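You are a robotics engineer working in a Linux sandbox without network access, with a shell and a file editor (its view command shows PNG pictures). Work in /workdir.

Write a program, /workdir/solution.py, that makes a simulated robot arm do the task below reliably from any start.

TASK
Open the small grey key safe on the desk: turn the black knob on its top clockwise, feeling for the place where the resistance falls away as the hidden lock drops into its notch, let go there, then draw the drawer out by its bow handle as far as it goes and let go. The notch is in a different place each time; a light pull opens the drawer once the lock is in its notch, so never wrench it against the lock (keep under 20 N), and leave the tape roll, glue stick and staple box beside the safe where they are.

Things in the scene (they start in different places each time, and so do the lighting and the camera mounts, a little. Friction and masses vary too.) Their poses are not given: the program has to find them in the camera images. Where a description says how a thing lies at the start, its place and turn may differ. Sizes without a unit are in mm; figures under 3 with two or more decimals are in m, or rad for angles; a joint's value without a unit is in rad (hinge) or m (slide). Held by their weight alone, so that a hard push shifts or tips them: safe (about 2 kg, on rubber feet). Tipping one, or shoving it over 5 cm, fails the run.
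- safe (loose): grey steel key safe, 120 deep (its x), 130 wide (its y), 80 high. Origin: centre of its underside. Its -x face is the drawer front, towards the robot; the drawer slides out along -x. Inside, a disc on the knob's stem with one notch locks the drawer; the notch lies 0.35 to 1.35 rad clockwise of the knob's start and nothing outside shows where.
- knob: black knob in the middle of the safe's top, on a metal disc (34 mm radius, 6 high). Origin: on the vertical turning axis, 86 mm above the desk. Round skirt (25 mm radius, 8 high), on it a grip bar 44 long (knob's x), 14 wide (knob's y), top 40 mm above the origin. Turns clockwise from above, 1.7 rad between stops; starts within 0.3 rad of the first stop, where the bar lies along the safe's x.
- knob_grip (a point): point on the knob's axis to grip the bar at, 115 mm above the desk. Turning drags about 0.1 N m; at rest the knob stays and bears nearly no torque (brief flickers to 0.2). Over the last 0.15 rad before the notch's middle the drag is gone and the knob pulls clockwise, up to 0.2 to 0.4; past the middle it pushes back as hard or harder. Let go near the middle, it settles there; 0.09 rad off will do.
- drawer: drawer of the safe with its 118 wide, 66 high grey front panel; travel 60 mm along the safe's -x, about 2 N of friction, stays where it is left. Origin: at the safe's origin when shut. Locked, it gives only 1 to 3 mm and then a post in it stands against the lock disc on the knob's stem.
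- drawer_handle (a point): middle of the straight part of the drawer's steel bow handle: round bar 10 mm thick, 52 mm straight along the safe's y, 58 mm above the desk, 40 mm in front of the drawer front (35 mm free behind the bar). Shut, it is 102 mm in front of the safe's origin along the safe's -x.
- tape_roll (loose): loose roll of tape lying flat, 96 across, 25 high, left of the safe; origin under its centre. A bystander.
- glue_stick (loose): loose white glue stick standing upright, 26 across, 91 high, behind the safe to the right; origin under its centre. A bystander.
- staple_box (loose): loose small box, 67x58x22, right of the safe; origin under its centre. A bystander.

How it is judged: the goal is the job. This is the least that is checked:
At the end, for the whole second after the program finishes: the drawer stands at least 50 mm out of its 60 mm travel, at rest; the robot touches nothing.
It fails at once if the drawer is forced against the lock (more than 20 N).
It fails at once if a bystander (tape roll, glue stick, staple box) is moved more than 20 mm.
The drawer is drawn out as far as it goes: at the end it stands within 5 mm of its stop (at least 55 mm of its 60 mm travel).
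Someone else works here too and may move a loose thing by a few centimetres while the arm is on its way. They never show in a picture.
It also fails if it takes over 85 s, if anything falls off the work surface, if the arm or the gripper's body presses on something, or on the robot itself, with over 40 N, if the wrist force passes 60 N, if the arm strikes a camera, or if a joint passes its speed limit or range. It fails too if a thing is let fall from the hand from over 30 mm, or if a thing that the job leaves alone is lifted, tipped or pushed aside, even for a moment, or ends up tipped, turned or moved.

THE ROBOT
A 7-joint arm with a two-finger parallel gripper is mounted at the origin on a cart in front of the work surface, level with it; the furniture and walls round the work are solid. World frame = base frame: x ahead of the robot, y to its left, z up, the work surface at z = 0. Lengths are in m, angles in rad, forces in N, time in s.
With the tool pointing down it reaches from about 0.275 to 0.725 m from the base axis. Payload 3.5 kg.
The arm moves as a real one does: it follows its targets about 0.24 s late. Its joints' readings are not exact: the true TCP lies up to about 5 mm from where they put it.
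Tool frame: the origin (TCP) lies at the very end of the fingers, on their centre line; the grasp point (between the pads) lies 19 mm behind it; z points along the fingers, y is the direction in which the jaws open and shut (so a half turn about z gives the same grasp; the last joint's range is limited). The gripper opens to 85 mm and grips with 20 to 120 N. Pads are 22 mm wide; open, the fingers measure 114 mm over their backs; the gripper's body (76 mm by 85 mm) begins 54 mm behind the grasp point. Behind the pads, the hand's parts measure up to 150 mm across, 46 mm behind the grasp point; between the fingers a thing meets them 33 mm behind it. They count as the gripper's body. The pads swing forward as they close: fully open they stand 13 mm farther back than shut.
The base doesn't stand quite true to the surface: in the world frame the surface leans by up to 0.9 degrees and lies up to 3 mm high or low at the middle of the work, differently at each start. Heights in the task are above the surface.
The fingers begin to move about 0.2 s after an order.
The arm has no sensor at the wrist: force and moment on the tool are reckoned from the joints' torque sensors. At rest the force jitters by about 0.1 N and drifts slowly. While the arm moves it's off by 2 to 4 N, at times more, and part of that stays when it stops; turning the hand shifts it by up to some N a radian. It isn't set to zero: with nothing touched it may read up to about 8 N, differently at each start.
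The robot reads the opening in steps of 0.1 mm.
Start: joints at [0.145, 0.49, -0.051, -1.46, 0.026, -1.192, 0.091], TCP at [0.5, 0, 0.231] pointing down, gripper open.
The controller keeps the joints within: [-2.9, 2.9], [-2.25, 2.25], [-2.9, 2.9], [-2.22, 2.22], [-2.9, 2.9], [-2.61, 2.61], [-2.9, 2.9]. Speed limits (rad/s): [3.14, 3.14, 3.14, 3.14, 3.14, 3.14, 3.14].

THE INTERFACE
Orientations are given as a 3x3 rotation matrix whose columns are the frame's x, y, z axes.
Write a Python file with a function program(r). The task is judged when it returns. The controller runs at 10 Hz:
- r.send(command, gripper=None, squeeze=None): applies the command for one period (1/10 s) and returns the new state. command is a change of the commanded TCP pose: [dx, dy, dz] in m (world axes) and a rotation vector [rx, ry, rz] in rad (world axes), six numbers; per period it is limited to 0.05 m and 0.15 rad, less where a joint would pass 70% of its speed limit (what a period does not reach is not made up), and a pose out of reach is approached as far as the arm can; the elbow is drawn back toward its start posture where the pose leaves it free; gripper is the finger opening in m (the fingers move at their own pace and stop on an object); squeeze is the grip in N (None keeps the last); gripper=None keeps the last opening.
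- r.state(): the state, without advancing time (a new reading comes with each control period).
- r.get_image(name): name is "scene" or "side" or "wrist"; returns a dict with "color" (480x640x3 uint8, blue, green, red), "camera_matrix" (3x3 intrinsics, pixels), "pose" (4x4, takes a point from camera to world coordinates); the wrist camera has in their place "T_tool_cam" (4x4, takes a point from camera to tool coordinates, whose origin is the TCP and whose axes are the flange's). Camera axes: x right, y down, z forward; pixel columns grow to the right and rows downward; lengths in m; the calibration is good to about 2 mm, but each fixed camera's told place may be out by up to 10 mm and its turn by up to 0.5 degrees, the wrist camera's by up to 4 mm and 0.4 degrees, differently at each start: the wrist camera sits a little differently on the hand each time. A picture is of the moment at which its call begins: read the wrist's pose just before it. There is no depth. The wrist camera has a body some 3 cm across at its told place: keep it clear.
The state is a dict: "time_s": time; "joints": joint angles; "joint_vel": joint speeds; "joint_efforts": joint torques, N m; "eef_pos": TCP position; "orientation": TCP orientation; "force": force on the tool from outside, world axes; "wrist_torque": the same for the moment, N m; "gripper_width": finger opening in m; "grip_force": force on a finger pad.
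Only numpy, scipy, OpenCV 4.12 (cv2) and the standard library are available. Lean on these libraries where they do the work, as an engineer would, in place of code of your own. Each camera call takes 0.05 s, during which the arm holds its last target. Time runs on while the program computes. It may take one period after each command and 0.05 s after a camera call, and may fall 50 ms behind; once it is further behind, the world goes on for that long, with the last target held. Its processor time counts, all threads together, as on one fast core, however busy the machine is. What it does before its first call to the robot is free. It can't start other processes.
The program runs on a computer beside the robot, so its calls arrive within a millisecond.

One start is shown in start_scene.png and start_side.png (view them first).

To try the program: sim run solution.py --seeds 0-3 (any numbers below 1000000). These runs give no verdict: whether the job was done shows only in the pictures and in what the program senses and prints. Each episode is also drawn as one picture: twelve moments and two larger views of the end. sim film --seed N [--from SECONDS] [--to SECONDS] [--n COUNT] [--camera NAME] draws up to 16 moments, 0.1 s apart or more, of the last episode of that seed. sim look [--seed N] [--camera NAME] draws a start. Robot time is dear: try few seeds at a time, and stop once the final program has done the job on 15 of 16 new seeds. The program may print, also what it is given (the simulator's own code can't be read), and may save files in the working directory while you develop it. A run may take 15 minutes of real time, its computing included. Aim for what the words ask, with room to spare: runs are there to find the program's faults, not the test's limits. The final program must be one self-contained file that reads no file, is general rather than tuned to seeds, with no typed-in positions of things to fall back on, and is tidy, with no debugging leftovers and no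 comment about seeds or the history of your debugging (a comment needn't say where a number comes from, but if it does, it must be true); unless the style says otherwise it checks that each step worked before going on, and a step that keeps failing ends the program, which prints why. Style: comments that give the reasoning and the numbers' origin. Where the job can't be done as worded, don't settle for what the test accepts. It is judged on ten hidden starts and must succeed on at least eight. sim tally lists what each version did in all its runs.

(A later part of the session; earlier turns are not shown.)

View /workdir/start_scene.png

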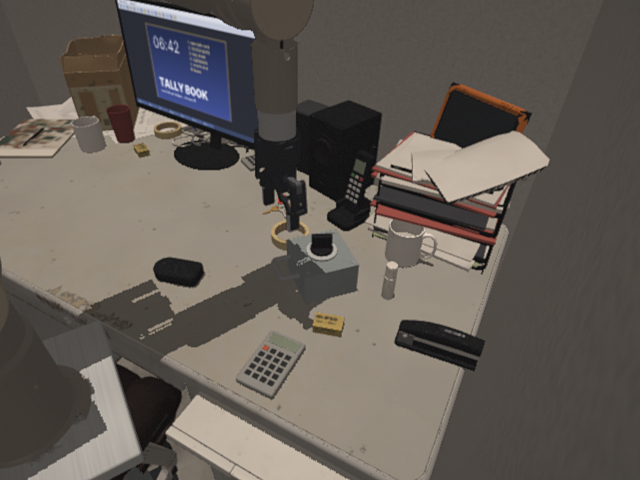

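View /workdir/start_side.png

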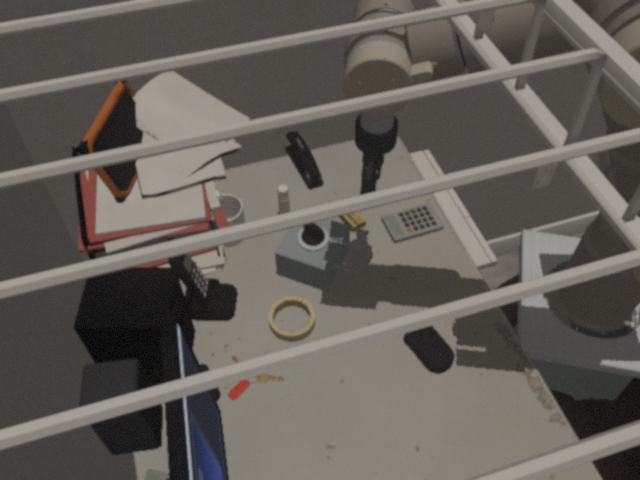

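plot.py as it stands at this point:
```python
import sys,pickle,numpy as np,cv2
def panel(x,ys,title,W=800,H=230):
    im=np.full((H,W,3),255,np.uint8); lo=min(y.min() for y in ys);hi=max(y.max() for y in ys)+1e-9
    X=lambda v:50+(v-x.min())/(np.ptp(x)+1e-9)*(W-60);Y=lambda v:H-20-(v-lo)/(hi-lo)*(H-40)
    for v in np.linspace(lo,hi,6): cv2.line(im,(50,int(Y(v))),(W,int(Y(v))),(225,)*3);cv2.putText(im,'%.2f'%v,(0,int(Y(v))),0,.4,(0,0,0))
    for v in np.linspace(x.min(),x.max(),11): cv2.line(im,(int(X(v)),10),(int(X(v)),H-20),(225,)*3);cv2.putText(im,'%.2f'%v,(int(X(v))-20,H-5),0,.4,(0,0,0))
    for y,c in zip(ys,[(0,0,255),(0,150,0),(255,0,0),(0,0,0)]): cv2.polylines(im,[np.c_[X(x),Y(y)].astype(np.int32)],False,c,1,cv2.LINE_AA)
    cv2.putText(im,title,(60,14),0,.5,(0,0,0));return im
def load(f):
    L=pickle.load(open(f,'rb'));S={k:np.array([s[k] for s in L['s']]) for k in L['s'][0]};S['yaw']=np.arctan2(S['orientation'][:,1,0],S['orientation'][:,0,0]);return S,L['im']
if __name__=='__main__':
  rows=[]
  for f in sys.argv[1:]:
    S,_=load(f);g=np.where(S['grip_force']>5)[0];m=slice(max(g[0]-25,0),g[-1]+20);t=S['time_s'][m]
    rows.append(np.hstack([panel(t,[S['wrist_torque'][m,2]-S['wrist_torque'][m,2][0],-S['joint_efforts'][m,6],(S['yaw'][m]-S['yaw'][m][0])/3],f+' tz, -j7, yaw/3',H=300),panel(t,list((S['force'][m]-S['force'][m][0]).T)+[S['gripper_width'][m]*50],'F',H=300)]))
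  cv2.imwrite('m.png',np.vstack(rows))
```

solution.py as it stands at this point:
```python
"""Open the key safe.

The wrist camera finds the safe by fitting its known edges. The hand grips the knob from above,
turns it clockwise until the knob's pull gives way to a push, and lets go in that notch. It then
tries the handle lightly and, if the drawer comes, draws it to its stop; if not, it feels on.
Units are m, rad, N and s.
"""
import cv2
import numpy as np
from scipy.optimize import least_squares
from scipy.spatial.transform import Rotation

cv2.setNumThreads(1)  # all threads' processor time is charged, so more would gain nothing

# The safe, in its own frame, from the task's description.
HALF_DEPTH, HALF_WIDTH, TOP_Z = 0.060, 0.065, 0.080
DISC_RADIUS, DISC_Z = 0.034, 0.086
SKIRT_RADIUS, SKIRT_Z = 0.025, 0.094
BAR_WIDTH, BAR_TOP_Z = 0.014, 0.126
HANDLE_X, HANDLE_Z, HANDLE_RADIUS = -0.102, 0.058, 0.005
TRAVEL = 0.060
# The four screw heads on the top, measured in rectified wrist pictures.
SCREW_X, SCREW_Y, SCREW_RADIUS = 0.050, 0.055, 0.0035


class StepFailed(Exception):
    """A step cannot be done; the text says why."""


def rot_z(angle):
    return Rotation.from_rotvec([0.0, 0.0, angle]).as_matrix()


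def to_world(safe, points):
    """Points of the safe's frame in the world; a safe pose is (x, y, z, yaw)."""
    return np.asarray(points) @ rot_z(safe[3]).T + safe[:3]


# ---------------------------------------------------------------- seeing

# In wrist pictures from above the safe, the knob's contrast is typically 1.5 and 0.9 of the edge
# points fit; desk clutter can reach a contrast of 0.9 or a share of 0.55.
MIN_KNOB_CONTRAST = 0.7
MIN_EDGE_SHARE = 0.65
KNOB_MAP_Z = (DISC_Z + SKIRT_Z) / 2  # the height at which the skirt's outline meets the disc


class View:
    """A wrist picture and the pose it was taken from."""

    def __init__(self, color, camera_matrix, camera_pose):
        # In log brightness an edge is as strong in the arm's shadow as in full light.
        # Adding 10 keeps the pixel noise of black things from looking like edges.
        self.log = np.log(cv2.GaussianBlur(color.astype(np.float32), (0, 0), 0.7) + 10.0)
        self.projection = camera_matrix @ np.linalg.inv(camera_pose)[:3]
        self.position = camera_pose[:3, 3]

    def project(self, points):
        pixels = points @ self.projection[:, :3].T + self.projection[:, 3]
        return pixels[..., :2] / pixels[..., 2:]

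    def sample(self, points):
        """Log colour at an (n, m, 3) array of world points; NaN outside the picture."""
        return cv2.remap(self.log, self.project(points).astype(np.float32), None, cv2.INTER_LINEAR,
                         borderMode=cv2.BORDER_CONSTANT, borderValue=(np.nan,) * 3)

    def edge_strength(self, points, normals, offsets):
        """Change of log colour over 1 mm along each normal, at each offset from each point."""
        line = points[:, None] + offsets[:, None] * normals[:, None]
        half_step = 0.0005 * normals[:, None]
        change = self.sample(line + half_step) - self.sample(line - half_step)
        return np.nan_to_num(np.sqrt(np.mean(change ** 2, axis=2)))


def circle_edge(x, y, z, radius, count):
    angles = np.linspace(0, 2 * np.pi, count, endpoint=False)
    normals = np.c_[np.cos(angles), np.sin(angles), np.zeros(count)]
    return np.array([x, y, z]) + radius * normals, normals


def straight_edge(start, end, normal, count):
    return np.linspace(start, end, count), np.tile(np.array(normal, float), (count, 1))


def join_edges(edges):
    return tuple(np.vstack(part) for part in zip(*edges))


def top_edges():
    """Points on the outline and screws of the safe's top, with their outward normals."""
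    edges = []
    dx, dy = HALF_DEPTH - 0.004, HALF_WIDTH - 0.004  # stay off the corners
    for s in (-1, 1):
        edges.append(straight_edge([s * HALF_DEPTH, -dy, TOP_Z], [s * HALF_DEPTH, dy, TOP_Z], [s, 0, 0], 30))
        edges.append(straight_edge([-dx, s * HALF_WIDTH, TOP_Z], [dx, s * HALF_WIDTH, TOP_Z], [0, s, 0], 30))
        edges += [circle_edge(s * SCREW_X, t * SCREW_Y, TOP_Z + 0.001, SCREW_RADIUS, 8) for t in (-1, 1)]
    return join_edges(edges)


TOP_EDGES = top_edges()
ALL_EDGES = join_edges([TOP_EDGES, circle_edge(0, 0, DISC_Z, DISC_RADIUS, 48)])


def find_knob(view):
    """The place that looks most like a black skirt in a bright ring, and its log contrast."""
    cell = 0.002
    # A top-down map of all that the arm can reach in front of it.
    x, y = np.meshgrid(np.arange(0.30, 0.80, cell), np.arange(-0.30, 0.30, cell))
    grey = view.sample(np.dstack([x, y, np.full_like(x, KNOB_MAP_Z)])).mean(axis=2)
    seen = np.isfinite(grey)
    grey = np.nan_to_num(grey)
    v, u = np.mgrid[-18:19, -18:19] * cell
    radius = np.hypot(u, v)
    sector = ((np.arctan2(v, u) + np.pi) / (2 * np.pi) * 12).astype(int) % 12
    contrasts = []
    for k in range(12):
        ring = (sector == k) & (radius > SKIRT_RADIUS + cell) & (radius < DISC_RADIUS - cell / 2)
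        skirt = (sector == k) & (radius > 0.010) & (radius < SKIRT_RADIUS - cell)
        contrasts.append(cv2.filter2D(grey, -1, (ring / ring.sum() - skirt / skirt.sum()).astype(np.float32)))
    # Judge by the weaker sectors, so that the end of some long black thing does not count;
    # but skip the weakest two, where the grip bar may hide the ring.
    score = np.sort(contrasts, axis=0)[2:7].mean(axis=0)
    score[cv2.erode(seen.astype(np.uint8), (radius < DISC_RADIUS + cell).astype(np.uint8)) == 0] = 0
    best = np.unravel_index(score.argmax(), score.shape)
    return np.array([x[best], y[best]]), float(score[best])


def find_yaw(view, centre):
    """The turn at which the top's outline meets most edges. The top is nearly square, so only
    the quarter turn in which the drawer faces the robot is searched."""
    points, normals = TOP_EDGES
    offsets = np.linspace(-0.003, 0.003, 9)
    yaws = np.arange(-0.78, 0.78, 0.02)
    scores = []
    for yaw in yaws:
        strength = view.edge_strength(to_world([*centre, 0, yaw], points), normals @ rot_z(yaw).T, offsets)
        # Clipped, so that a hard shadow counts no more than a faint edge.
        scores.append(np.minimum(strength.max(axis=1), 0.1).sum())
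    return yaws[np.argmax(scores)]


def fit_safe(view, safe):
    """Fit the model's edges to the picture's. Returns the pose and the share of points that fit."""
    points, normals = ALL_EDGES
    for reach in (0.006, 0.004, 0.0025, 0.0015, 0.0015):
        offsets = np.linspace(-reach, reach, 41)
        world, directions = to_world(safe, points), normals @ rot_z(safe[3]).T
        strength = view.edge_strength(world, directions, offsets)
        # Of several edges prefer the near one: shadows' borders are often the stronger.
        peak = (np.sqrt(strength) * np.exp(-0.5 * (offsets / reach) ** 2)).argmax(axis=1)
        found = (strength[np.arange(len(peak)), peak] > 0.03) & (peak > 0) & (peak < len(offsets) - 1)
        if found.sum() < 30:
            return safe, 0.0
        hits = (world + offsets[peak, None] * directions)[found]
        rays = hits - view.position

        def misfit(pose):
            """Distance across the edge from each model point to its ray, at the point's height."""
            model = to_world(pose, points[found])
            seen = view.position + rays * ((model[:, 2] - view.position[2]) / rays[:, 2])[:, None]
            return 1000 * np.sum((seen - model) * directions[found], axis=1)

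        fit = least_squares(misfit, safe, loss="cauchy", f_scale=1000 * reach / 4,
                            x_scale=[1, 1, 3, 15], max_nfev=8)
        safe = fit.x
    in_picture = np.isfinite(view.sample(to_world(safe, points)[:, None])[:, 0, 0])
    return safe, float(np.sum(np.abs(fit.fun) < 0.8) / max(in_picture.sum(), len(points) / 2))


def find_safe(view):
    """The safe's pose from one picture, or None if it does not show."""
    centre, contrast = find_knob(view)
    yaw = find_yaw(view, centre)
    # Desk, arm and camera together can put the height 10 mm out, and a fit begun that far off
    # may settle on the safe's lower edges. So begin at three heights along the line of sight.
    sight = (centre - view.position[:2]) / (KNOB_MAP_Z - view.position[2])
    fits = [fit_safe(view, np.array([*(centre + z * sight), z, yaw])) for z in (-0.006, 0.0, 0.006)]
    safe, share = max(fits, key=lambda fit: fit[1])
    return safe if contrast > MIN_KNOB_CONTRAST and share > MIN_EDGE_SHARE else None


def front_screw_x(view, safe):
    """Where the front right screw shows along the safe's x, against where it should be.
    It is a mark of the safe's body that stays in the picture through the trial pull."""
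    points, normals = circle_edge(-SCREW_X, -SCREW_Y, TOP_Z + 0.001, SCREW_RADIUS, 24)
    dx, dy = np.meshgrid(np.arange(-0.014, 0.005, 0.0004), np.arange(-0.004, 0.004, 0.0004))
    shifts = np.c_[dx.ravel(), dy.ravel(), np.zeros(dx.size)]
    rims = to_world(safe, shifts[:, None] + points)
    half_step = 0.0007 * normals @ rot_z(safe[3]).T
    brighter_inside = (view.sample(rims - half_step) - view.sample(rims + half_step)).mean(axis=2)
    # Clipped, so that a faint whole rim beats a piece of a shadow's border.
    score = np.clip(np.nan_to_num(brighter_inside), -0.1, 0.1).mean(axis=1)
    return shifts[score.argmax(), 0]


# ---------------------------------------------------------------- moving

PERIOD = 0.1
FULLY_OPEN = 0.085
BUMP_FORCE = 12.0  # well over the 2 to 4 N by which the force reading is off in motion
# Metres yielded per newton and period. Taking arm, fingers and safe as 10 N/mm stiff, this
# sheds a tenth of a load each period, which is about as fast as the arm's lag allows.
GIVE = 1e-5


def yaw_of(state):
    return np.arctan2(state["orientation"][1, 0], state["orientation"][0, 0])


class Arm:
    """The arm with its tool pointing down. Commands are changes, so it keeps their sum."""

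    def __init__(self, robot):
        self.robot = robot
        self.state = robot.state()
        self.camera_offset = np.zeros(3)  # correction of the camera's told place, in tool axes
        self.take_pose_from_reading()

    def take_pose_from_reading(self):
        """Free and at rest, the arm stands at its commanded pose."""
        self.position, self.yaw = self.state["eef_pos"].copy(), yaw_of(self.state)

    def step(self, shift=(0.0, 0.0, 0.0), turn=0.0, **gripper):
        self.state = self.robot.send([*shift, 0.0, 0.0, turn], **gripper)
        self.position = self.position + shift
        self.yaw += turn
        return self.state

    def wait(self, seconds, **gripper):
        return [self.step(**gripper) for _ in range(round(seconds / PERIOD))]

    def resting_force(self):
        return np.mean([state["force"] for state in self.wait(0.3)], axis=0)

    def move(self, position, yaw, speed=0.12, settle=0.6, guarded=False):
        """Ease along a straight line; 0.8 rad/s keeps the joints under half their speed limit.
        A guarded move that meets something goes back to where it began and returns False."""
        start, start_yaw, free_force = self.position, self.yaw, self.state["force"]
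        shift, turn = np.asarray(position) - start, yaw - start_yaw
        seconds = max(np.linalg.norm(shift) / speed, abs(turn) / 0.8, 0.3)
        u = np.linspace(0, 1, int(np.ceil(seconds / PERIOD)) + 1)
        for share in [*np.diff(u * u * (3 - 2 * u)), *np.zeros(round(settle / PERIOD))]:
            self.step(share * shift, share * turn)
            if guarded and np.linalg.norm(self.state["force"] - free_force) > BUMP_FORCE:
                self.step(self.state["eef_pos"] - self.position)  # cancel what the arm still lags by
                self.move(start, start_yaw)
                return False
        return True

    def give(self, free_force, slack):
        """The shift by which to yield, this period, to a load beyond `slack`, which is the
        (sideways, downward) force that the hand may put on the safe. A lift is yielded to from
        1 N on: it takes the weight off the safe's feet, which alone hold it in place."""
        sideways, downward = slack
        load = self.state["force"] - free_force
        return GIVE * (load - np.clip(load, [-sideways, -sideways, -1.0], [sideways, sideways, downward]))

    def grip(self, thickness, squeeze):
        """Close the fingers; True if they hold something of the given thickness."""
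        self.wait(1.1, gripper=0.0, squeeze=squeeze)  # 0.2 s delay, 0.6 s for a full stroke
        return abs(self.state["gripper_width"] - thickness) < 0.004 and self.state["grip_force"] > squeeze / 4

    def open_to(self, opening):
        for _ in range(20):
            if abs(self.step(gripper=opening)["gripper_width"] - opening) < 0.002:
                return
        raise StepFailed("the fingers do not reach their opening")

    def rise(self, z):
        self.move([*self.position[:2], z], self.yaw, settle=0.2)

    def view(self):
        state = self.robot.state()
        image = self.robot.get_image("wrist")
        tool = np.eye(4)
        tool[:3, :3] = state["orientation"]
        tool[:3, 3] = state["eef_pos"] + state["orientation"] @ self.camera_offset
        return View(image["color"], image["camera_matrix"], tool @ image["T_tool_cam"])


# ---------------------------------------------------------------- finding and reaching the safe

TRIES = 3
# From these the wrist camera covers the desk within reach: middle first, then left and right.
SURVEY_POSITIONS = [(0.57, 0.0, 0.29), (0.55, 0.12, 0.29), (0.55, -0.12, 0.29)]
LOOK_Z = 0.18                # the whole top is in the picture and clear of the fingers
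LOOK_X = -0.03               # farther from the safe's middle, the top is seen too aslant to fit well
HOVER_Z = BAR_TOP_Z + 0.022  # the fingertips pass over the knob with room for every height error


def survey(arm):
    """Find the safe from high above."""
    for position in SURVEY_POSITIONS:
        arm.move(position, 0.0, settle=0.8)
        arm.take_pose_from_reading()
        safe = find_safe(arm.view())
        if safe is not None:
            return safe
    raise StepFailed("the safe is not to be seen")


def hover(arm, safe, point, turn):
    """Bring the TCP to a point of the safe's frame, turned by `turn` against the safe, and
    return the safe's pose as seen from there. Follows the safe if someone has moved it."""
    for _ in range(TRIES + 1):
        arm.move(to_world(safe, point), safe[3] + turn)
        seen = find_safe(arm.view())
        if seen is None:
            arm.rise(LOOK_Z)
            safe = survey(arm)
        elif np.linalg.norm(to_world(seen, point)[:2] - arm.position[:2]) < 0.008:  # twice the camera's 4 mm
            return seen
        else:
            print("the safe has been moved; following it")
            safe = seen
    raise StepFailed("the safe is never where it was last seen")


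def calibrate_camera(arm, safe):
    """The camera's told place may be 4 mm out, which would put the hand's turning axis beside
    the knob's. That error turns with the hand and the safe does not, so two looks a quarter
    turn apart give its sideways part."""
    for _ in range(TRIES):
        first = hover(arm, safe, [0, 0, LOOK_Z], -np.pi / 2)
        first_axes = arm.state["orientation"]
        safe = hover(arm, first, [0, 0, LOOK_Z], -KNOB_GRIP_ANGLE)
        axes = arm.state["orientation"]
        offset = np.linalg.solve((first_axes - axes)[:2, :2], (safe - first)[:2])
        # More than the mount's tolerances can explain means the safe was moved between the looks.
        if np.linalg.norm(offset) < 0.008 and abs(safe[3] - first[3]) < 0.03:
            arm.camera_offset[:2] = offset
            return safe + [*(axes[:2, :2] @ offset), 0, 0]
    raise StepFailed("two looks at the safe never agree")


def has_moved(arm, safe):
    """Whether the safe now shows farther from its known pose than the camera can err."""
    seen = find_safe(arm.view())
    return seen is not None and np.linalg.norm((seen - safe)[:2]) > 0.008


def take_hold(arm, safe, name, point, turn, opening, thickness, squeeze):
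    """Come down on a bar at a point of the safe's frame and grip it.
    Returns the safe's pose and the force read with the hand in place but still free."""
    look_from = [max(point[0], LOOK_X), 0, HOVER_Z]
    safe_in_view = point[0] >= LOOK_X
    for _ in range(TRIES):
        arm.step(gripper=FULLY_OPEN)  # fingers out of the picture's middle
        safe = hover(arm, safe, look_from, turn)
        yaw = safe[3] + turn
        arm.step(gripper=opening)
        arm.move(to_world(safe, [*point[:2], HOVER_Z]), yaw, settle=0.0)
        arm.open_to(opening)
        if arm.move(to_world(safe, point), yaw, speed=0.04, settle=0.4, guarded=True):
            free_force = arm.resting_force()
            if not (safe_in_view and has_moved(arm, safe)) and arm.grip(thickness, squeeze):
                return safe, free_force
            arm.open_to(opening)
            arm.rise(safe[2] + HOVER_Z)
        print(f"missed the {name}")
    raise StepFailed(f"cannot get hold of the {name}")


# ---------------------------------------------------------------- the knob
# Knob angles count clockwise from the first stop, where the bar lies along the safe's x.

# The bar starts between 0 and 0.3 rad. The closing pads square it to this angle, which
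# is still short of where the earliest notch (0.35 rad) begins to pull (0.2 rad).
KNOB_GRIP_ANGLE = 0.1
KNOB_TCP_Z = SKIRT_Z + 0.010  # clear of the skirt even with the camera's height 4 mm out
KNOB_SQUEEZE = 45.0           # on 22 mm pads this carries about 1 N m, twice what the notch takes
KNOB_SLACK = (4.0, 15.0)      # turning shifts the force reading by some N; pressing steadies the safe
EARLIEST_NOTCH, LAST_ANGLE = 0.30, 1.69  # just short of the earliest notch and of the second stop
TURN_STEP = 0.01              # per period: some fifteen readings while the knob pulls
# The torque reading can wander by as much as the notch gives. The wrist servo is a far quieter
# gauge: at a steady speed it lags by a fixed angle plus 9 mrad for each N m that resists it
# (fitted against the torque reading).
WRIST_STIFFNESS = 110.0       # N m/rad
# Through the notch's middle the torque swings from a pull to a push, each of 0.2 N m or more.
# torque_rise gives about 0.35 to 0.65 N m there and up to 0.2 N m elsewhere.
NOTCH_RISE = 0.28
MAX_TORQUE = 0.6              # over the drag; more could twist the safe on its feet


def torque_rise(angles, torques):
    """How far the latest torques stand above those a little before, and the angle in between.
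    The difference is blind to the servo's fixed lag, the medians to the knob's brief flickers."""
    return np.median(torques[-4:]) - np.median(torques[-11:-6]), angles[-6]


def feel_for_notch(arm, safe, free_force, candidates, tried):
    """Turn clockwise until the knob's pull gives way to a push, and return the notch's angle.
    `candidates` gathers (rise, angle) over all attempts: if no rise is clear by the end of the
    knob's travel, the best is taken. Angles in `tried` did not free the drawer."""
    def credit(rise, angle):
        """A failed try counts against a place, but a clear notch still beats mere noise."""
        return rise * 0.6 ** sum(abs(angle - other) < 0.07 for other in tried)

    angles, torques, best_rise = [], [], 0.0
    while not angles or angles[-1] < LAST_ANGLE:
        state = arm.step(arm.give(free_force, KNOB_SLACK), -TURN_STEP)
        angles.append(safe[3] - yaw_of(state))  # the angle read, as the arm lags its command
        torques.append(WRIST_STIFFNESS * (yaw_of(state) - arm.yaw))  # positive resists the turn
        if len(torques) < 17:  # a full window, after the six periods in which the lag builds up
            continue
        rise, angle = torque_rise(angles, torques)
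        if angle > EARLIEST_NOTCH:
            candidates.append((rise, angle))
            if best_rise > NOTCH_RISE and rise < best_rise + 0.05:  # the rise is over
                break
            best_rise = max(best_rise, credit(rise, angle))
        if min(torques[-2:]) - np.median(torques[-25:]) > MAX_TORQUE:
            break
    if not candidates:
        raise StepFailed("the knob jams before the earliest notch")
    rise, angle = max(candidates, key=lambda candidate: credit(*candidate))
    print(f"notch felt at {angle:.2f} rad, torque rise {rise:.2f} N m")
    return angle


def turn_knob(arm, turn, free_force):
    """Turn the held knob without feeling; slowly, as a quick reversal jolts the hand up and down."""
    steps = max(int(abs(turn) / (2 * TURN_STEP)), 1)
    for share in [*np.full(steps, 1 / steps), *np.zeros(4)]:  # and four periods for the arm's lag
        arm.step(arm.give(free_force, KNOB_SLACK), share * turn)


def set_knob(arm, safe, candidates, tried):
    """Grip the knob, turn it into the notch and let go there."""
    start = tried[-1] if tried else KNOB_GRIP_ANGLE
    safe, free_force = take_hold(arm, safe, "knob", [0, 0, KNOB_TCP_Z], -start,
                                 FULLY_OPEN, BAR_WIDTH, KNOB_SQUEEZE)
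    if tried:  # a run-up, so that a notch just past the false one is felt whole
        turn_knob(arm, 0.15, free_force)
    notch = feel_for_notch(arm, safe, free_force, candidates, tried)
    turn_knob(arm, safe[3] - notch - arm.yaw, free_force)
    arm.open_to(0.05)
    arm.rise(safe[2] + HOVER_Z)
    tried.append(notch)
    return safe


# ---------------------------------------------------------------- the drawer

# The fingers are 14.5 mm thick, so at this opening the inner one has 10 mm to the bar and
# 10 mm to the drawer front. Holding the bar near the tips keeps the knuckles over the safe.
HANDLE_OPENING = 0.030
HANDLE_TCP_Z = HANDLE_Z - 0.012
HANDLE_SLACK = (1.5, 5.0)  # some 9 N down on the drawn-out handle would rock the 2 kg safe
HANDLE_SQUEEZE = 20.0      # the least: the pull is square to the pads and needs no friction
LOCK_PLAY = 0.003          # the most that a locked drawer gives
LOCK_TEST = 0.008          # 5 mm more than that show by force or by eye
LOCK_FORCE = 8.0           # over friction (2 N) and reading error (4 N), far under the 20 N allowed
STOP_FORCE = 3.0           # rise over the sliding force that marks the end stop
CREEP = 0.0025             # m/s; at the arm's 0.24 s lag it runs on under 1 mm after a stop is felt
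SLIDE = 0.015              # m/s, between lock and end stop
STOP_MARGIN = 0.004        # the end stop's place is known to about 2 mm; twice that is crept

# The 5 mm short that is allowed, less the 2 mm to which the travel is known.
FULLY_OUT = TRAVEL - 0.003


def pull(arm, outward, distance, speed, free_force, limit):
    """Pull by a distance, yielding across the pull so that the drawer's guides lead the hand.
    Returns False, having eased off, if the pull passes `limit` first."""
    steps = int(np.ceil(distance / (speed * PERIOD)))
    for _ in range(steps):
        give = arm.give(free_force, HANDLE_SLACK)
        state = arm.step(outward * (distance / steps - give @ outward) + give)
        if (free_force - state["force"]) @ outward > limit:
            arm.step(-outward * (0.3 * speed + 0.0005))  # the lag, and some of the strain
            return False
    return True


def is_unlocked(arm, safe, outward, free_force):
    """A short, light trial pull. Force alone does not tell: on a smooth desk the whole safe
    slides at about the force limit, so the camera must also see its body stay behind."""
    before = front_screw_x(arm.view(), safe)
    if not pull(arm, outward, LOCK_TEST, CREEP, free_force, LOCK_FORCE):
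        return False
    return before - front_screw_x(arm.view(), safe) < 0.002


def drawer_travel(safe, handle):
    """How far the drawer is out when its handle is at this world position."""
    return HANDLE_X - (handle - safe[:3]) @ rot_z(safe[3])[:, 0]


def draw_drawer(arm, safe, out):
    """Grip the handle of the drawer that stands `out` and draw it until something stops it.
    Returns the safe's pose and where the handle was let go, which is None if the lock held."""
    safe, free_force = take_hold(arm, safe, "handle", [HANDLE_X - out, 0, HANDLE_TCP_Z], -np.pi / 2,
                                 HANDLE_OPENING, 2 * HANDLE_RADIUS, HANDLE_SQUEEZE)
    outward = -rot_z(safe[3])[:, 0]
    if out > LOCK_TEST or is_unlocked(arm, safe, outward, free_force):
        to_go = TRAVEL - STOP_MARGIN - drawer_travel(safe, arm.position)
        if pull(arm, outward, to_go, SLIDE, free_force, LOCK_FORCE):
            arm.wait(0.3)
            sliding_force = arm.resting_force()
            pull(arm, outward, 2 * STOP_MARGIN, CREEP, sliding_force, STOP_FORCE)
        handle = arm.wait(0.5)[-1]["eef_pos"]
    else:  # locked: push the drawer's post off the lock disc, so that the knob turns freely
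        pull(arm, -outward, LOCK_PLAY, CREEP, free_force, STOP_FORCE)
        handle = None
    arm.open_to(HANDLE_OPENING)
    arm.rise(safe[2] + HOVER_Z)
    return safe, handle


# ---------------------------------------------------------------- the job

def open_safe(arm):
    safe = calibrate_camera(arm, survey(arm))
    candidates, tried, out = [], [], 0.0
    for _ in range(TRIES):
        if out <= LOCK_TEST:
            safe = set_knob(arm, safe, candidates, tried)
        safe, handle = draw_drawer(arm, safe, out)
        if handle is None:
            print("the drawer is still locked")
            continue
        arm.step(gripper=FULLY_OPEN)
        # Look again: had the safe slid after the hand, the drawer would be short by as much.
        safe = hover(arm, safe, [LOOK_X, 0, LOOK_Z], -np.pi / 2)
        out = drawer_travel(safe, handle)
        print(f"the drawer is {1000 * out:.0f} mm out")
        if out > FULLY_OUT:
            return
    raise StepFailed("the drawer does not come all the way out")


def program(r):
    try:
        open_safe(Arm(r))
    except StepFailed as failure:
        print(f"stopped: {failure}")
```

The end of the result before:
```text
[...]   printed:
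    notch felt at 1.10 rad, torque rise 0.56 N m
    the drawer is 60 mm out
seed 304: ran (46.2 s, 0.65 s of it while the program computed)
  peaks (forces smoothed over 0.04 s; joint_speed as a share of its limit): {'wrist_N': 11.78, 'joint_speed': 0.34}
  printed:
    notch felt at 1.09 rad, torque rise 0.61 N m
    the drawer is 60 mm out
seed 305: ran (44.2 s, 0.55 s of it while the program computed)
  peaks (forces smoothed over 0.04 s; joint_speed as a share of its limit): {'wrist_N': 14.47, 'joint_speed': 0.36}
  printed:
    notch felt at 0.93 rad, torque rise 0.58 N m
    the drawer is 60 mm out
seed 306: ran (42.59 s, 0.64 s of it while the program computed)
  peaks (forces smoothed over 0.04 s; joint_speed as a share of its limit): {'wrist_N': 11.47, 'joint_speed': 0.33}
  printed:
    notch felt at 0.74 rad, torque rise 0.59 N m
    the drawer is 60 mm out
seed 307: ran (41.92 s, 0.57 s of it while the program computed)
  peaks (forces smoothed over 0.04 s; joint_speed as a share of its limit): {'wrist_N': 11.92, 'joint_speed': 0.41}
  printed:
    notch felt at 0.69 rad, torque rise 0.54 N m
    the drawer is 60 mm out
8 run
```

```bash
cd /workdir; sim run solution.py --seeds 308-315; sim tally | tail -25
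```

```text
seed 308: ran (43.46 s, 0.61 s of it while the program computed)
  peaks (forces smoothed over 0.04 s; joint_speed as a share of its limit): {'wrist_N': 14.64, 'joint_speed': 0.4}
  printed:
    notch felt at 0.82 rad, torque rise 0.58 N m
    the drawer is 60 mm out
seed 309: ran (26.37 s, 0.92 s of it while the program computed)
  peaks (forces smoothed over 0.04 s; joint_speed as a share of its limit): {'wrist_N': 0.66, 'joint_speed': 0.39}
  printed:
    stopped: the safe is never where it was last seen
seed 310: ran (48.51 s, 0.76 s of it while the program computed)
  peaks (forces smoothed over 0.04 s; joint_speed as a share of its limit): {'wrist_N': 13.64, 'joint_speed': 0.43}
  printed:
    notch felt at 1.34 rad, torque rise 0.58 N m
    the drawer is 61 mm out
seed 311: ran (42.19 s, 0.64 s of it while the program computed)
  peaks (forces smoothed over 0.04 s; joint_speed as a share of its limit): {'wrist_N': 12.51, 'joint_speed': 0.37}
  printed:
    notch felt at 0.66 rad, torque rise 0.31 N m
    the drawer is 60 mm out
seed 312: ran (45.52 s, 0.67 s of it while the program computed)
  peaks (forces smoothed over 0.04 s; joint_speed as a share of its limit): {'wrist_N': 14.36, 'joint_speed': 0.35}
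  printed:
    notch felt at 0.97 rad, torque rise 0.60 N m
    the drawer is 61 mm out
seed 313: ran (47.77 s, 0.62 s of it while the program computed)
  peaks (forces smoothed over 0.04 s; joint_speed as a share of its limit): {'wrist_N': 15.36, 'joint_speed': 0.34}
  printed:
    notch felt at 1.32 rad, torque rise 0.65 N m
    the drawer is 60 mm out
seed 314: ran (44.99 s, 0.64 s of it while the program computed)
  peaks (forces smoothed over 0.04 s; joint_speed as a share of its limit): {'wrist_N': 15.29, 'joint_speed': 0.37}
  printed:
    notch felt at 1.00 rad, torque rise 0.58 N m
    the drawer is 60 mm out
seed 315: ran (47.53 s, 0.58 s of it while the program computed)
  peaks (forces smoothed over 0.04 s; joint_speed as a share of its limit): {'wrist_N': 15.04, 'joint_speed': 0.34}
  printed:
    notch felt at 1.27 rad, torque rise 0.57 N m
    the drawer is 60 mm out
seed 308 drawn, picture: /workdir/pics/film_54_308.png
seed 309 drawn, picture: /workdir/pics/film_54_309.png
seed 310 drawn, picture: /workdir/pics/film_54_310.png
seed 311 drawn, picture: /workdir/pics/film_54_311.png
seed 312 drawn, picture: /workdir/pics/film_54_312.png
seed 313 drawn, picture: /workdir/pics/film_54_313.png
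seed 314 drawn, picture: /workdir/pics/film_54_314.png
seed 315 drawn, picture: /workdir/pics/film_54_315.png
8 run
version 1, probe.py: 1 runs, on seeds 0; peak wrist force 2 N, highest fall 0 mm, largest shift of a thing to be left alone 0 mm
version 2, probe.py: 4 runs, on seeds 0-1,7,13; peak wrist force 1 N, highest fall 0 mm, largest shift of a thing to be left alone 0 mm
version 3, dev.py: 3 runs, on seeds 0,7,13; peak wrist force 16 N, highest fall 0 mm, largest shift of a thing to be left alone 0 mm
version 4, dev.py: 4 runs, on seeds 0-3; peak wrist force 16 N, highest fall 0 mm, largest shift of a thing to be left alone 61 mm
version 5, dev.py: 4 runs, on seeds 1,3-5; peak wrist force 15 N, highest fall 0 mm, largest shift of a thing to be left alone 63 mm
version 6, dev.py: 3 runs, on seeds 2-3,5; peak wrist force 20 N, highest fall 0 mm, largest shift of a thing to be left alone 67 mm
version 7, solution.py: 4 runs, on seeds 100-103; peak wrist force 13 N, highest fall 0 mm, largest shift of a thing to be left alone 61 mm
version 8, solution.py: 8 runs, on seeds 200-207; peak wrist force 17 N, highest fall 0 mm, largest shift of a thing to be left alone 61 mm
version 9, dev.py: 1 runs, on seeds 206; peak wrist force 16 N, highest fall 0 mm, largest shift of a thing to be left alone 4 mm
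version 10, dev.py: 4 runs, on seeds 3-4,13,206; peak wrist force 16 N, highest fall 0 mm, largest shift of a thing to be left alone 60 mm
version 11, dev.py: 2 runs, on seeds 2,206; peak wrist force 19 N, highest fall 0 mm, largest shift of a thing to be left alone 64 mm
version 12, solution.py as it stands: 16 runs, on seeds 300-315; peak wrist force 15 N, highest fall 0 mm, largest shift of a thing to be left alone 60 mm
```

```bash
cd /workdir; sim film --seed 309 --from 1.4 --to 9 --n 8 --camera wrist; sim film --seed 312 --from 0 --to 45.5 --n 4 --camera scene
```

View /workdir/pics/film_54_311.png

```text
picture: /workdir/pics/part_0_309.png
picture: /workdir/pics/part_1_312.png
```

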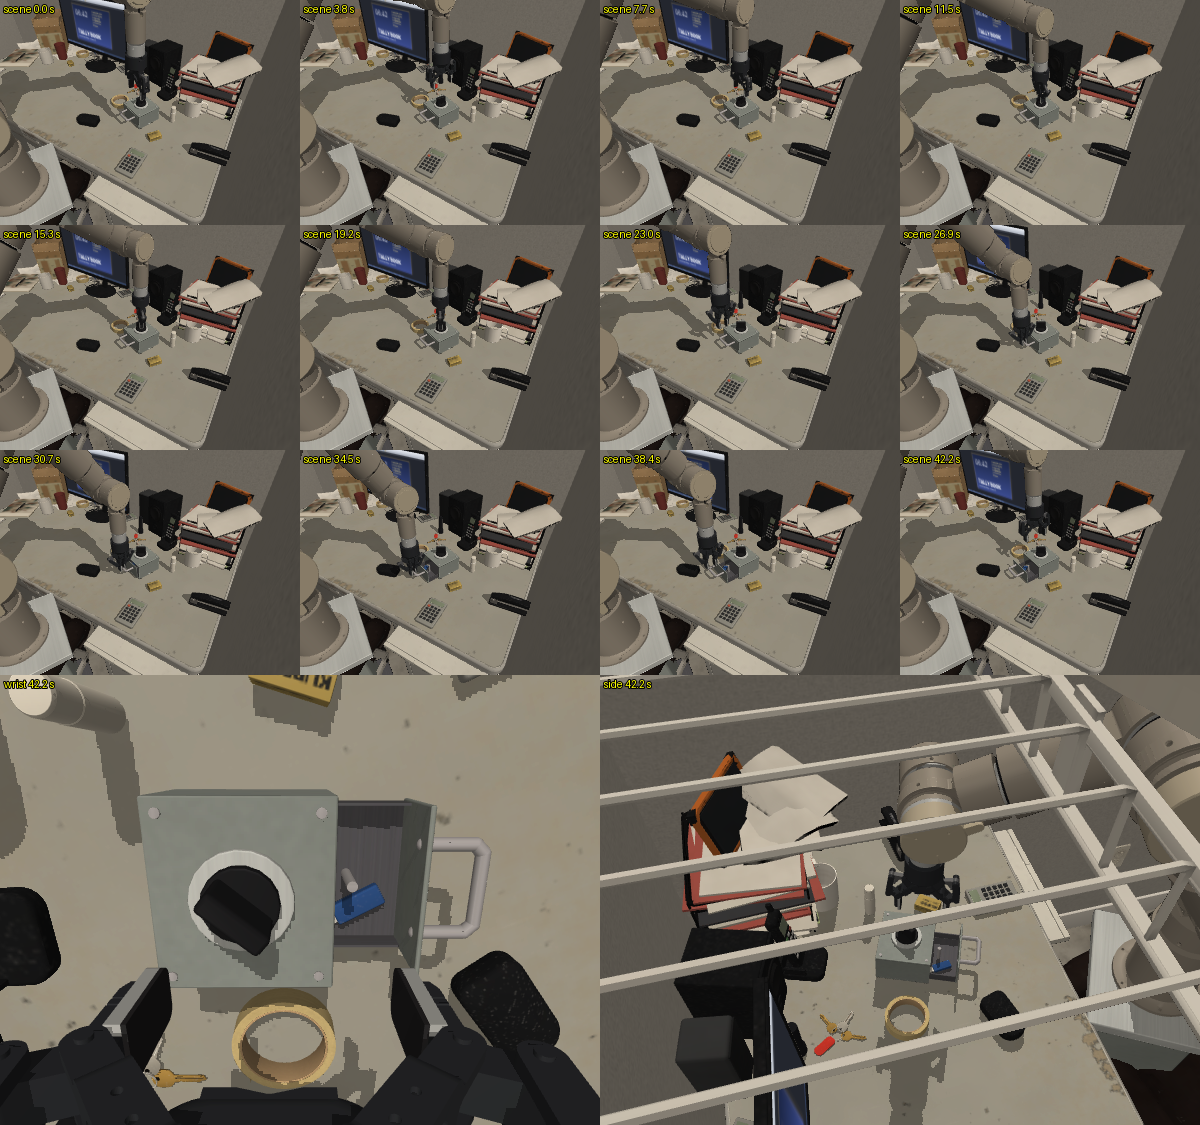

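View /workdir/pics/part_0_309.png

```bash
cd /workdir; python3 -c "
import cv2,numpy as np,glob
ims=[cv2.resize(cv2.imread(glob.glob(f'pics/film_*_{s}.png')[0])[675:,:600],(400,300),interpolation=cv2.INTER_AREA) for s in range(300,316)]
cv2.imwrite('m.png',np.vstack([np.hstack(ims[i:i+4]) for i in range(0,16,4)]))"
```

View /workdir/m.png

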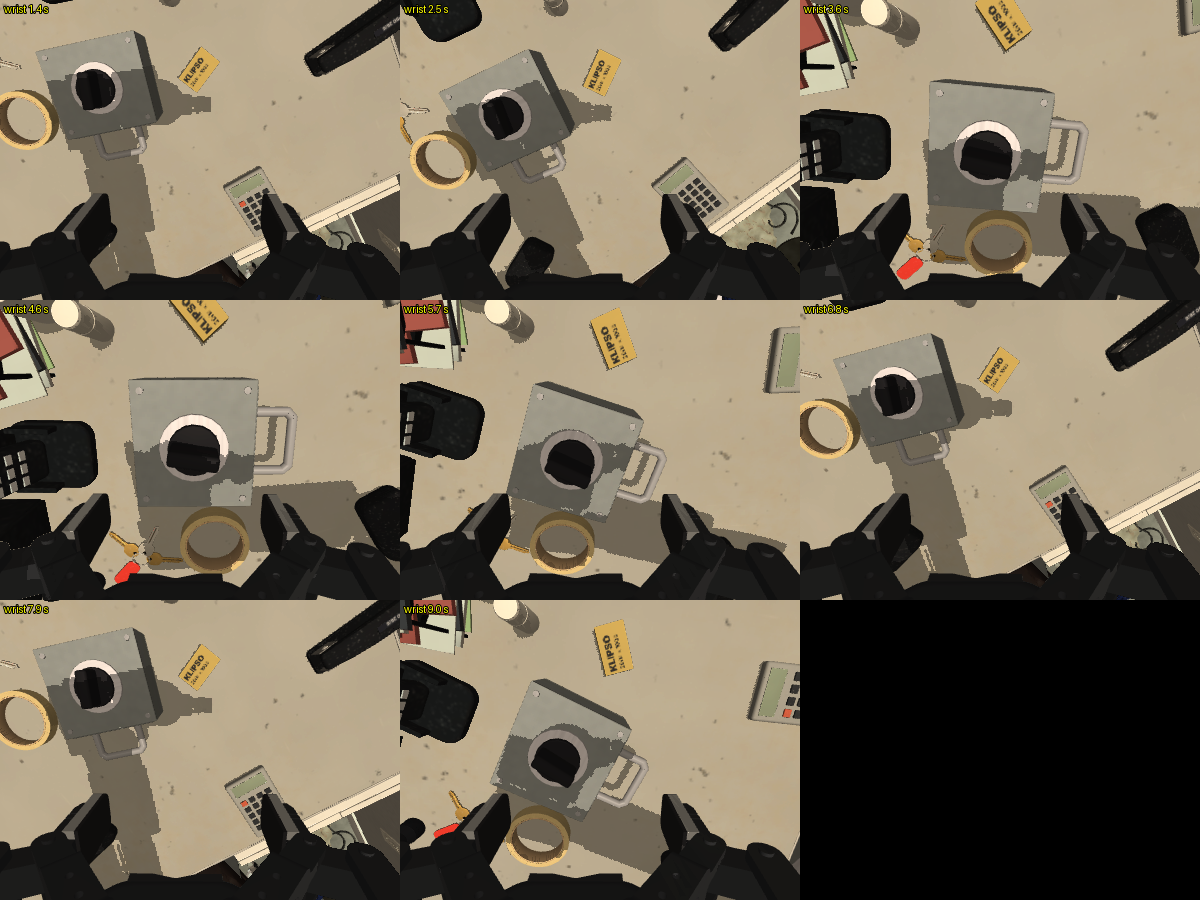

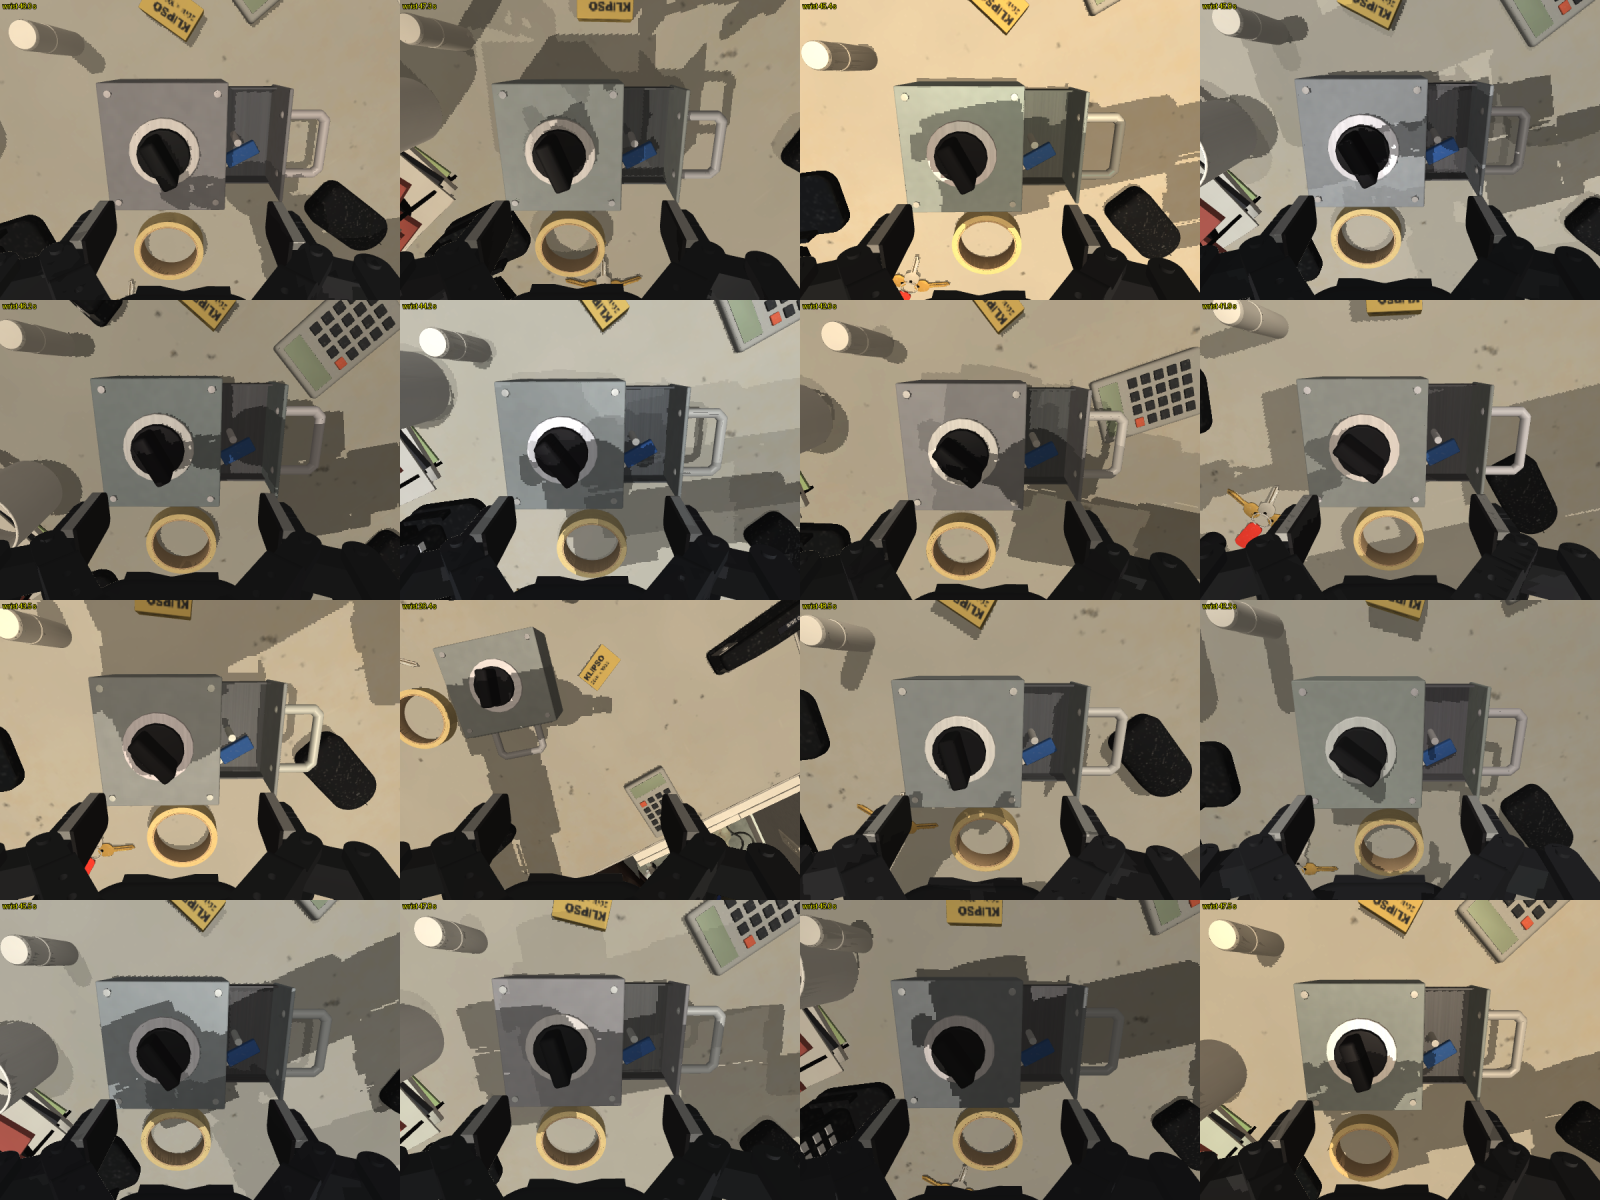

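```bash
cd /workdir; sim film --seed 309 --from 4.5 --to 4.5 --n 1 --camera wrist; cat > p12.py <<'E'
from plot import *
from solution import *
import glob
np.set_printoptions(precision=4,suppress=True)
im=cv2.imread(sorted(glob.glob('pics/part_*_309.png'))[-1]);print(im.shape)
h=im.shape[0]; im=cv2.resize(im[:, :h*4//3],(640,480),interpolation=cv2.INTER_CUBIC)
i=load('d/g_309_39_59.pk')[1][0][1]
T=np.eye(4);T[:3,:3]=rot_z(.2-np.pi/2)@np.diag([1,-1,-1]);T[:3,3]=[.63,.11,.18]
v=View(im,i['camera_matrix'],T@i['T_tool_cam']);k,c=find_knob(v);y=find_yaw(v,k);print(k,c,y,fit_safe(v,np.array([*k,0,y])),v.project(np.array([*k,.09])))
E
python3 p12.py
```

```text
picture: /workdir/pics/part_2_309.png
(450, 1200, 3)
[0.632 0.106] 1.4685773849487305 0.20000000000000084 (array([ 0.6315,  0.1082, -0.0091,  0.2019]), 0.945) [309.0386 241.7548]
```

```bash
cd /workdir; cat > short.py <<'E'
def open_safe(arm):
    s=survey(arm); arm.move(to_world(s,[0,0,LOOK_Z]),s[3]-np.pi/2); print(find_safe(arm.view()))
E
cat solution.py short.py hook.py | sed 's/TAG/i/' > dev.py; sim run dev.py --seeds 309; python3 -c "
from plot import *;import glob
I=load(glob.glob('d/i_*')[0])[1];cv2.imwrite('m.png',np.hstack([i['color'] for s,i in I]))"
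```

View /workdir/m.png

```text
seed 309: ran (5.79 s, 0.29 s of it while the program computed)
  peaks (forces smoothed over 0.04 s; joint_speed as a share of its limit): {'wrist_N': 0.66, 'joint_speed': 0.39}
  printed:
       see [0.6224 0.1272 0.0023 0.1936] share 0.98 contrast 1.22
       see [0.6224 0.1272 0.0023 0.1935] share 0.98 contrast 1.22
       see [0.6224 0.1272 0.0024 0.1939] share 0.98 contrast 1.22
       see [ 0.6462  0.3063 -0.0067  0.3155] share 0.45 contrast 0.98
       see [ 0.6465  0.302  -0.0026  0.2676] share 0.46 contrast 0.98
       see [0.6439 0.2967 0.0001 0.3128] share 0.44 contrast 0.98
    None
    log d/i_-326_141_-365.pk
seed 309 drawn, picture: /workdir/pics/film_55_309.png
1 run
```

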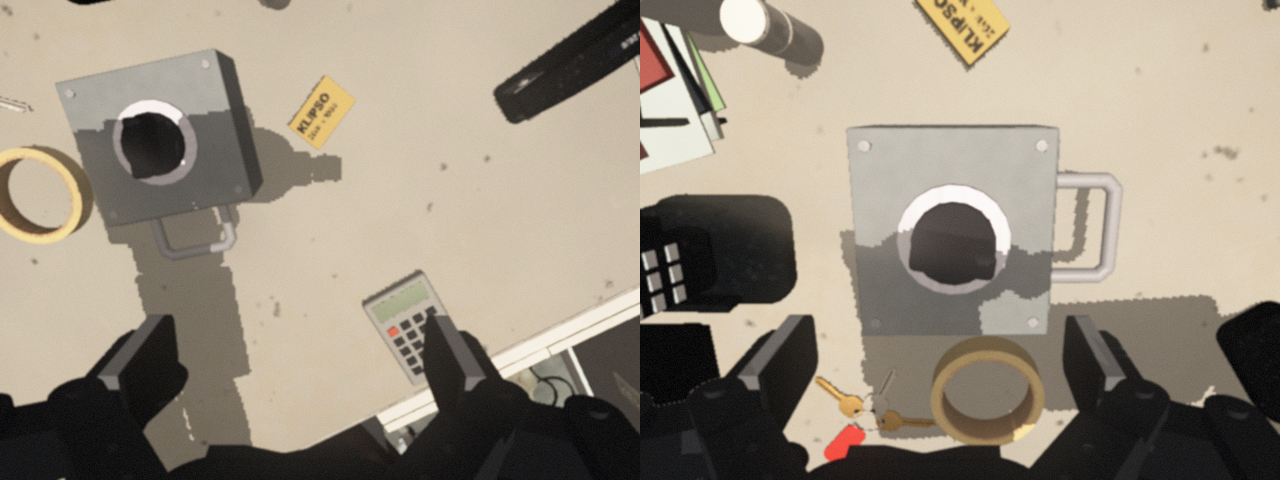

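```bash
cd /workdir; cp solution.py old.py; python3 - <<'E'
s=open('solution.py').read()
def rep(a,b):
    global s
    assert s.count(a)==1,a
    s=s.replace(a,b)
rep('''def find_knob(view):
    """The place that looks most like a black skirt in a bright ring, and its log contrast."""''','''def knob_candidates(view):
    """Up to three places that look like a black skirt in a bright ring, the likeliest first."""''')
a=s.index("    score[cv2.erode");b=s.index("def find_yaw")
s=s[:a]+'''    # The whole disc must lie within both the picture and the map.
    disc = (radius < DISC_RADIUS + cell).astype(np.uint8)
    score[cv2.erode(seen.astype(np.uint8), disc, borderValue=0) == 0] = 0
    for _ in range(3):
        best = np.unravel_index(score.argmax(), score.shape)
        if score[best] < MIN_KNOB_CONTRAST:
            return
        yield np.array([x[best], y[best]])
        score[np.hypot(x - x[best], y - y[best]) < DISC_RADIUS] = 0


'''+s[b:]
a=s.index("    centre, contrast = find_knob");b=s.index("def front_screw_x")
s=s[:a]+'''    for centre in knob_candidates(view):
        yaw = find_yaw(view, centre)
        # Desk, arm and camera together can put the height 10 mm out, and a fit begun that far off
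        # may settle on the safe's lower edges. So begin at three heights along the line of sight.
        sight = (centre - view.position[:2]) / (KNOB_MAP_Z - view.position[2])
        fits = [fit_safe(view, np.array([*(centre + z * sight), z, yaw])) for z in (-0.006, 0.0, 0.006)]
        safe, share = max(fits, key=lambda fit: fit[1])
        if share > MIN_EDGE_SHARE:
            return safe
    return None


'''+s[b:]
a=s.index("# In wrist pictures from above");b=s.index("MIN_EDGE_SHARE =")
s=s[:a]+'''# The knob's log contrast is typically 1.5, but glare can bring it down to that of desk clutter,
# so it only proposes places and the edges decide: about 0.9 of the model's points fit the safe,
# up to about 0.55 fit clutter.
MIN_KNOB_CONTRAST = 0.5
'''+s[b:]
rep("about 0.35 to 0.65 N m there","about 0.3 to 0.65 N m there")
open('solution.py','w').write(s)
E
cat > p13.py <<'E'
from plot import *
import solution as N, old as O, glob
from multiprocessing import Pool
def job(f):
    out=[]
    if '/p' in f: L=[(im,K,T@C,T[2,3]) for im,K,T,C in pickle.load(open(f,'rb'))]
    else:
        L=[]
        for s,i in load(f)[1]:
            T=np.eye(4);T[:3,:3]=s['orientation'];T[:3,3]=s['eef_pos'];L.append((i['color'],i['camera_matrix'],T@i['T_tool_cam'],T[2,3]))
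    for n,(im,K,T,z) in enumerate(L):
        if z<.09: continue
        v=N.View(im,K,T);a=O.find_safe(v);b=N.find_safe(v)
        out.append((f,n,a,b,(a is None and b is None) or (a is not None and b is not None and np.allclose(a,b))))
    return out
o=sum(Pool(4).map(job,sorted(glob.glob('d/*.pk'))),[])
print(len(o),'pictures; no safe in both:',sum(x[2] is None and x[3] is None for x in o));[print(x) for x in o if not x[4]]
E
python3 p13.py
```

```text
191 pictures; no safe in both: 9
('d/i_-326_141_-365.pk', 1, None, array([ 6.21813095e-01,  1.25323209e-01, -4.95380757e-04,  1.96566651e-01]), False)
```

```bash
cd /workdir; sim run solution.py --seeds 309,400-402; python3 -m pyflakes solution.py 2>&1 | head; sim tally | tail -1; python3 -c "
import cv2,numpy as np,glob,os
cv2.imwrite('m.png',np.hstack([cv2.resize(cv2.imread(max(glob.glob(f'pics/film_*_{s}.png'),key=os.path.getmtime))[675:,:600],(400,300)) for s in (309,400,401,402)]))"; mkdir -p dev_files; mv p*.py t.py vis.py mot.py exp.py hook.py false.py moved.py short.py old.py dev.py d dev_files/; sed -n '36,52p;98,135p' solution.py
```

View /workdir/m.png

```text
seed 309: ran (47.01 s, 0.56 s of it while the program computed)
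  peaks (forces smoothed over 0.04 s; joint_speed as a share of its limit): {'wrist_N': 14.78, 'joint_speed': 0.39}
  printed:
    notch felt at 1.26 rad, torque rise 0.59 N m
    the drawer is 60 mm out
seed 400: ran (47.97 s, 0.52 s of it while the program computed)
  peaks (forces smoothed over 0.04 s; joint_speed as a share of its limit): {'wrist_N': 15.41, 'joint_speed': 0.33}
  printed:
    notch felt at 1.32 rad, torque rise 0.54 N m
    the drawer is 60 mm out
seed 401: ran (45.1 s, 0.45 s of it while the program computed)
  peaks (forces smoothed over 0.04 s; joint_speed as a share of its limit): {'wrist_N': 14.58, 'joint_speed': 0.38}
  printed:
    notch felt at 1.08 rad, torque rise 0.64 N m
    the drawer is 60 mm out
seed 402: ran (45.12 s, 0.57 s of it while the program computed)
  peaks (forces smoothed over 0.04 s; joint_speed as a share of its limit): {'wrist_N': 13.7, 'joint_speed': 0.34}
  printed:
    notch felt at 1.01 rad, torque rise 0.58 N m
    the drawer is 60 mm out
seed 309 drawn, picture: /workdir/pics/film_59_309.png
seed 400 drawn, picture: /workdir/pics/film_59_400.png
seed 401 drawn, picture: /workdir/pics/film_59_401.png
seed 402 drawn, picture: /workdir/pics/film_59_402.png
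4 run
version 14, solution.py as it stands: 4 runs, on seeds 309,400-402; peak wrist force 15 N, highest fall 0 mm, largest shift of a thing to be left alone 61 mm
    return np.asarray(points) @ rot_z(safe[3]).T + safe[:3]


# ---------------------------------------------------------------- seeing

# The knob's log contrast is typically 1.5, but glare can bring it down to that of desk clutter,
# so it only proposes places and the edges decide: about 0.9 of the model's points fit the safe,
# up to about 0.55 fit clutter.
MIN_KNOB_CONTRAST = 0.5
MIN_EDGE_SHARE = 0.65
KNOB_MAP_Z = (DISC_Z + SKIRT_Z) / 2  # the height at which the skirt's outline meets the disc


class View:
    """A wrist picture and the pose it was taken from."""

    def __init__(self, color, camera_matrix, camera_pose):
    return join_edges(edges)


TOP_EDGES = top_edges()
ALL_EDGES = join_edges([TOP_EDGES, circle_edge(0, 0, DISC_Z, DISC_RADIUS, 48)])


def knob_candidates(view):
    """Up to three places that look like a black skirt in a bright ring, the likeliest first."""
    cell = 0.002
    # A top-down map of all that the arm can reach in front of it.
    x, y = np.meshgrid(np.arange(0.30, 0.80, cell), np.arange(-0.30, 0.30, cell))
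    grey = view.sample(np.dstack([x, y, np.full_like(x, KNOB_MAP_Z)])).mean(axis=2)
    seen = np.isfinite(grey)
    grey = np.nan_to_num(grey)
    v, u = np.mgrid[-18:19, -18:19] * cell
    radius = np.hypot(u, v)
    sector = ((np.arctan2(v, u) + np.pi) / (2 * np.pi) * 12).astype(int) % 12
    contrasts = []
    for k in range(12):
        ring = (sector == k) & (radius > SKIRT_RADIUS + cell) & (radius < DISC_RADIUS - cell / 2)
        skirt = (sector == k) & (radius > 0.010) & (radius < SKIRT_RADIUS - cell)
        contrasts.append(cv2.filter2D(grey, -1, (ring / ring.sum() - skirt / skirt.sum()).astype(np.float32)))
    # Judge by the weaker sectors, so that the end of some long black thing does not count;
    # but skip the weakest two, where the grip bar may hide the ring.
    score = np.sort(contrasts, axis=0)[2:7].mean(axis=0)
    # The whole disc must lie within both the picture and the map.
    disc = (radius < DISC_RADIUS + cell).astype(np.uint8)
    score[cv2.erode(seen.astype(np.uint8), disc, borderValue=0) == 0] = 0
    for _ in range(3):
        best = np.unravel_index(score.argmax(), score.shape)
        if score[best] < MIN_KNOB_CONTRAST:
            return
        yield np.array([x[best], y[best]])
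        score[np.hypot(x - x[best], y - y[best]) < DISC_RADIUS] = 0


def find_yaw(view, centre):
```

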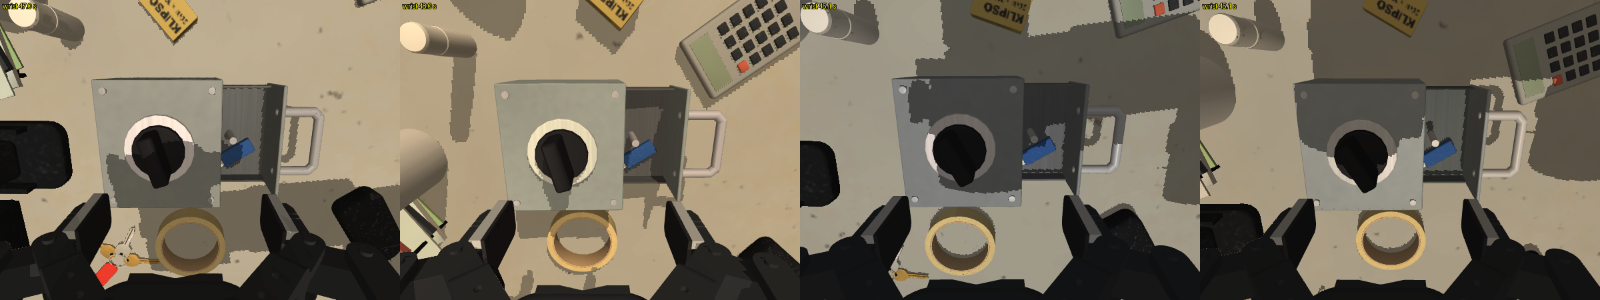

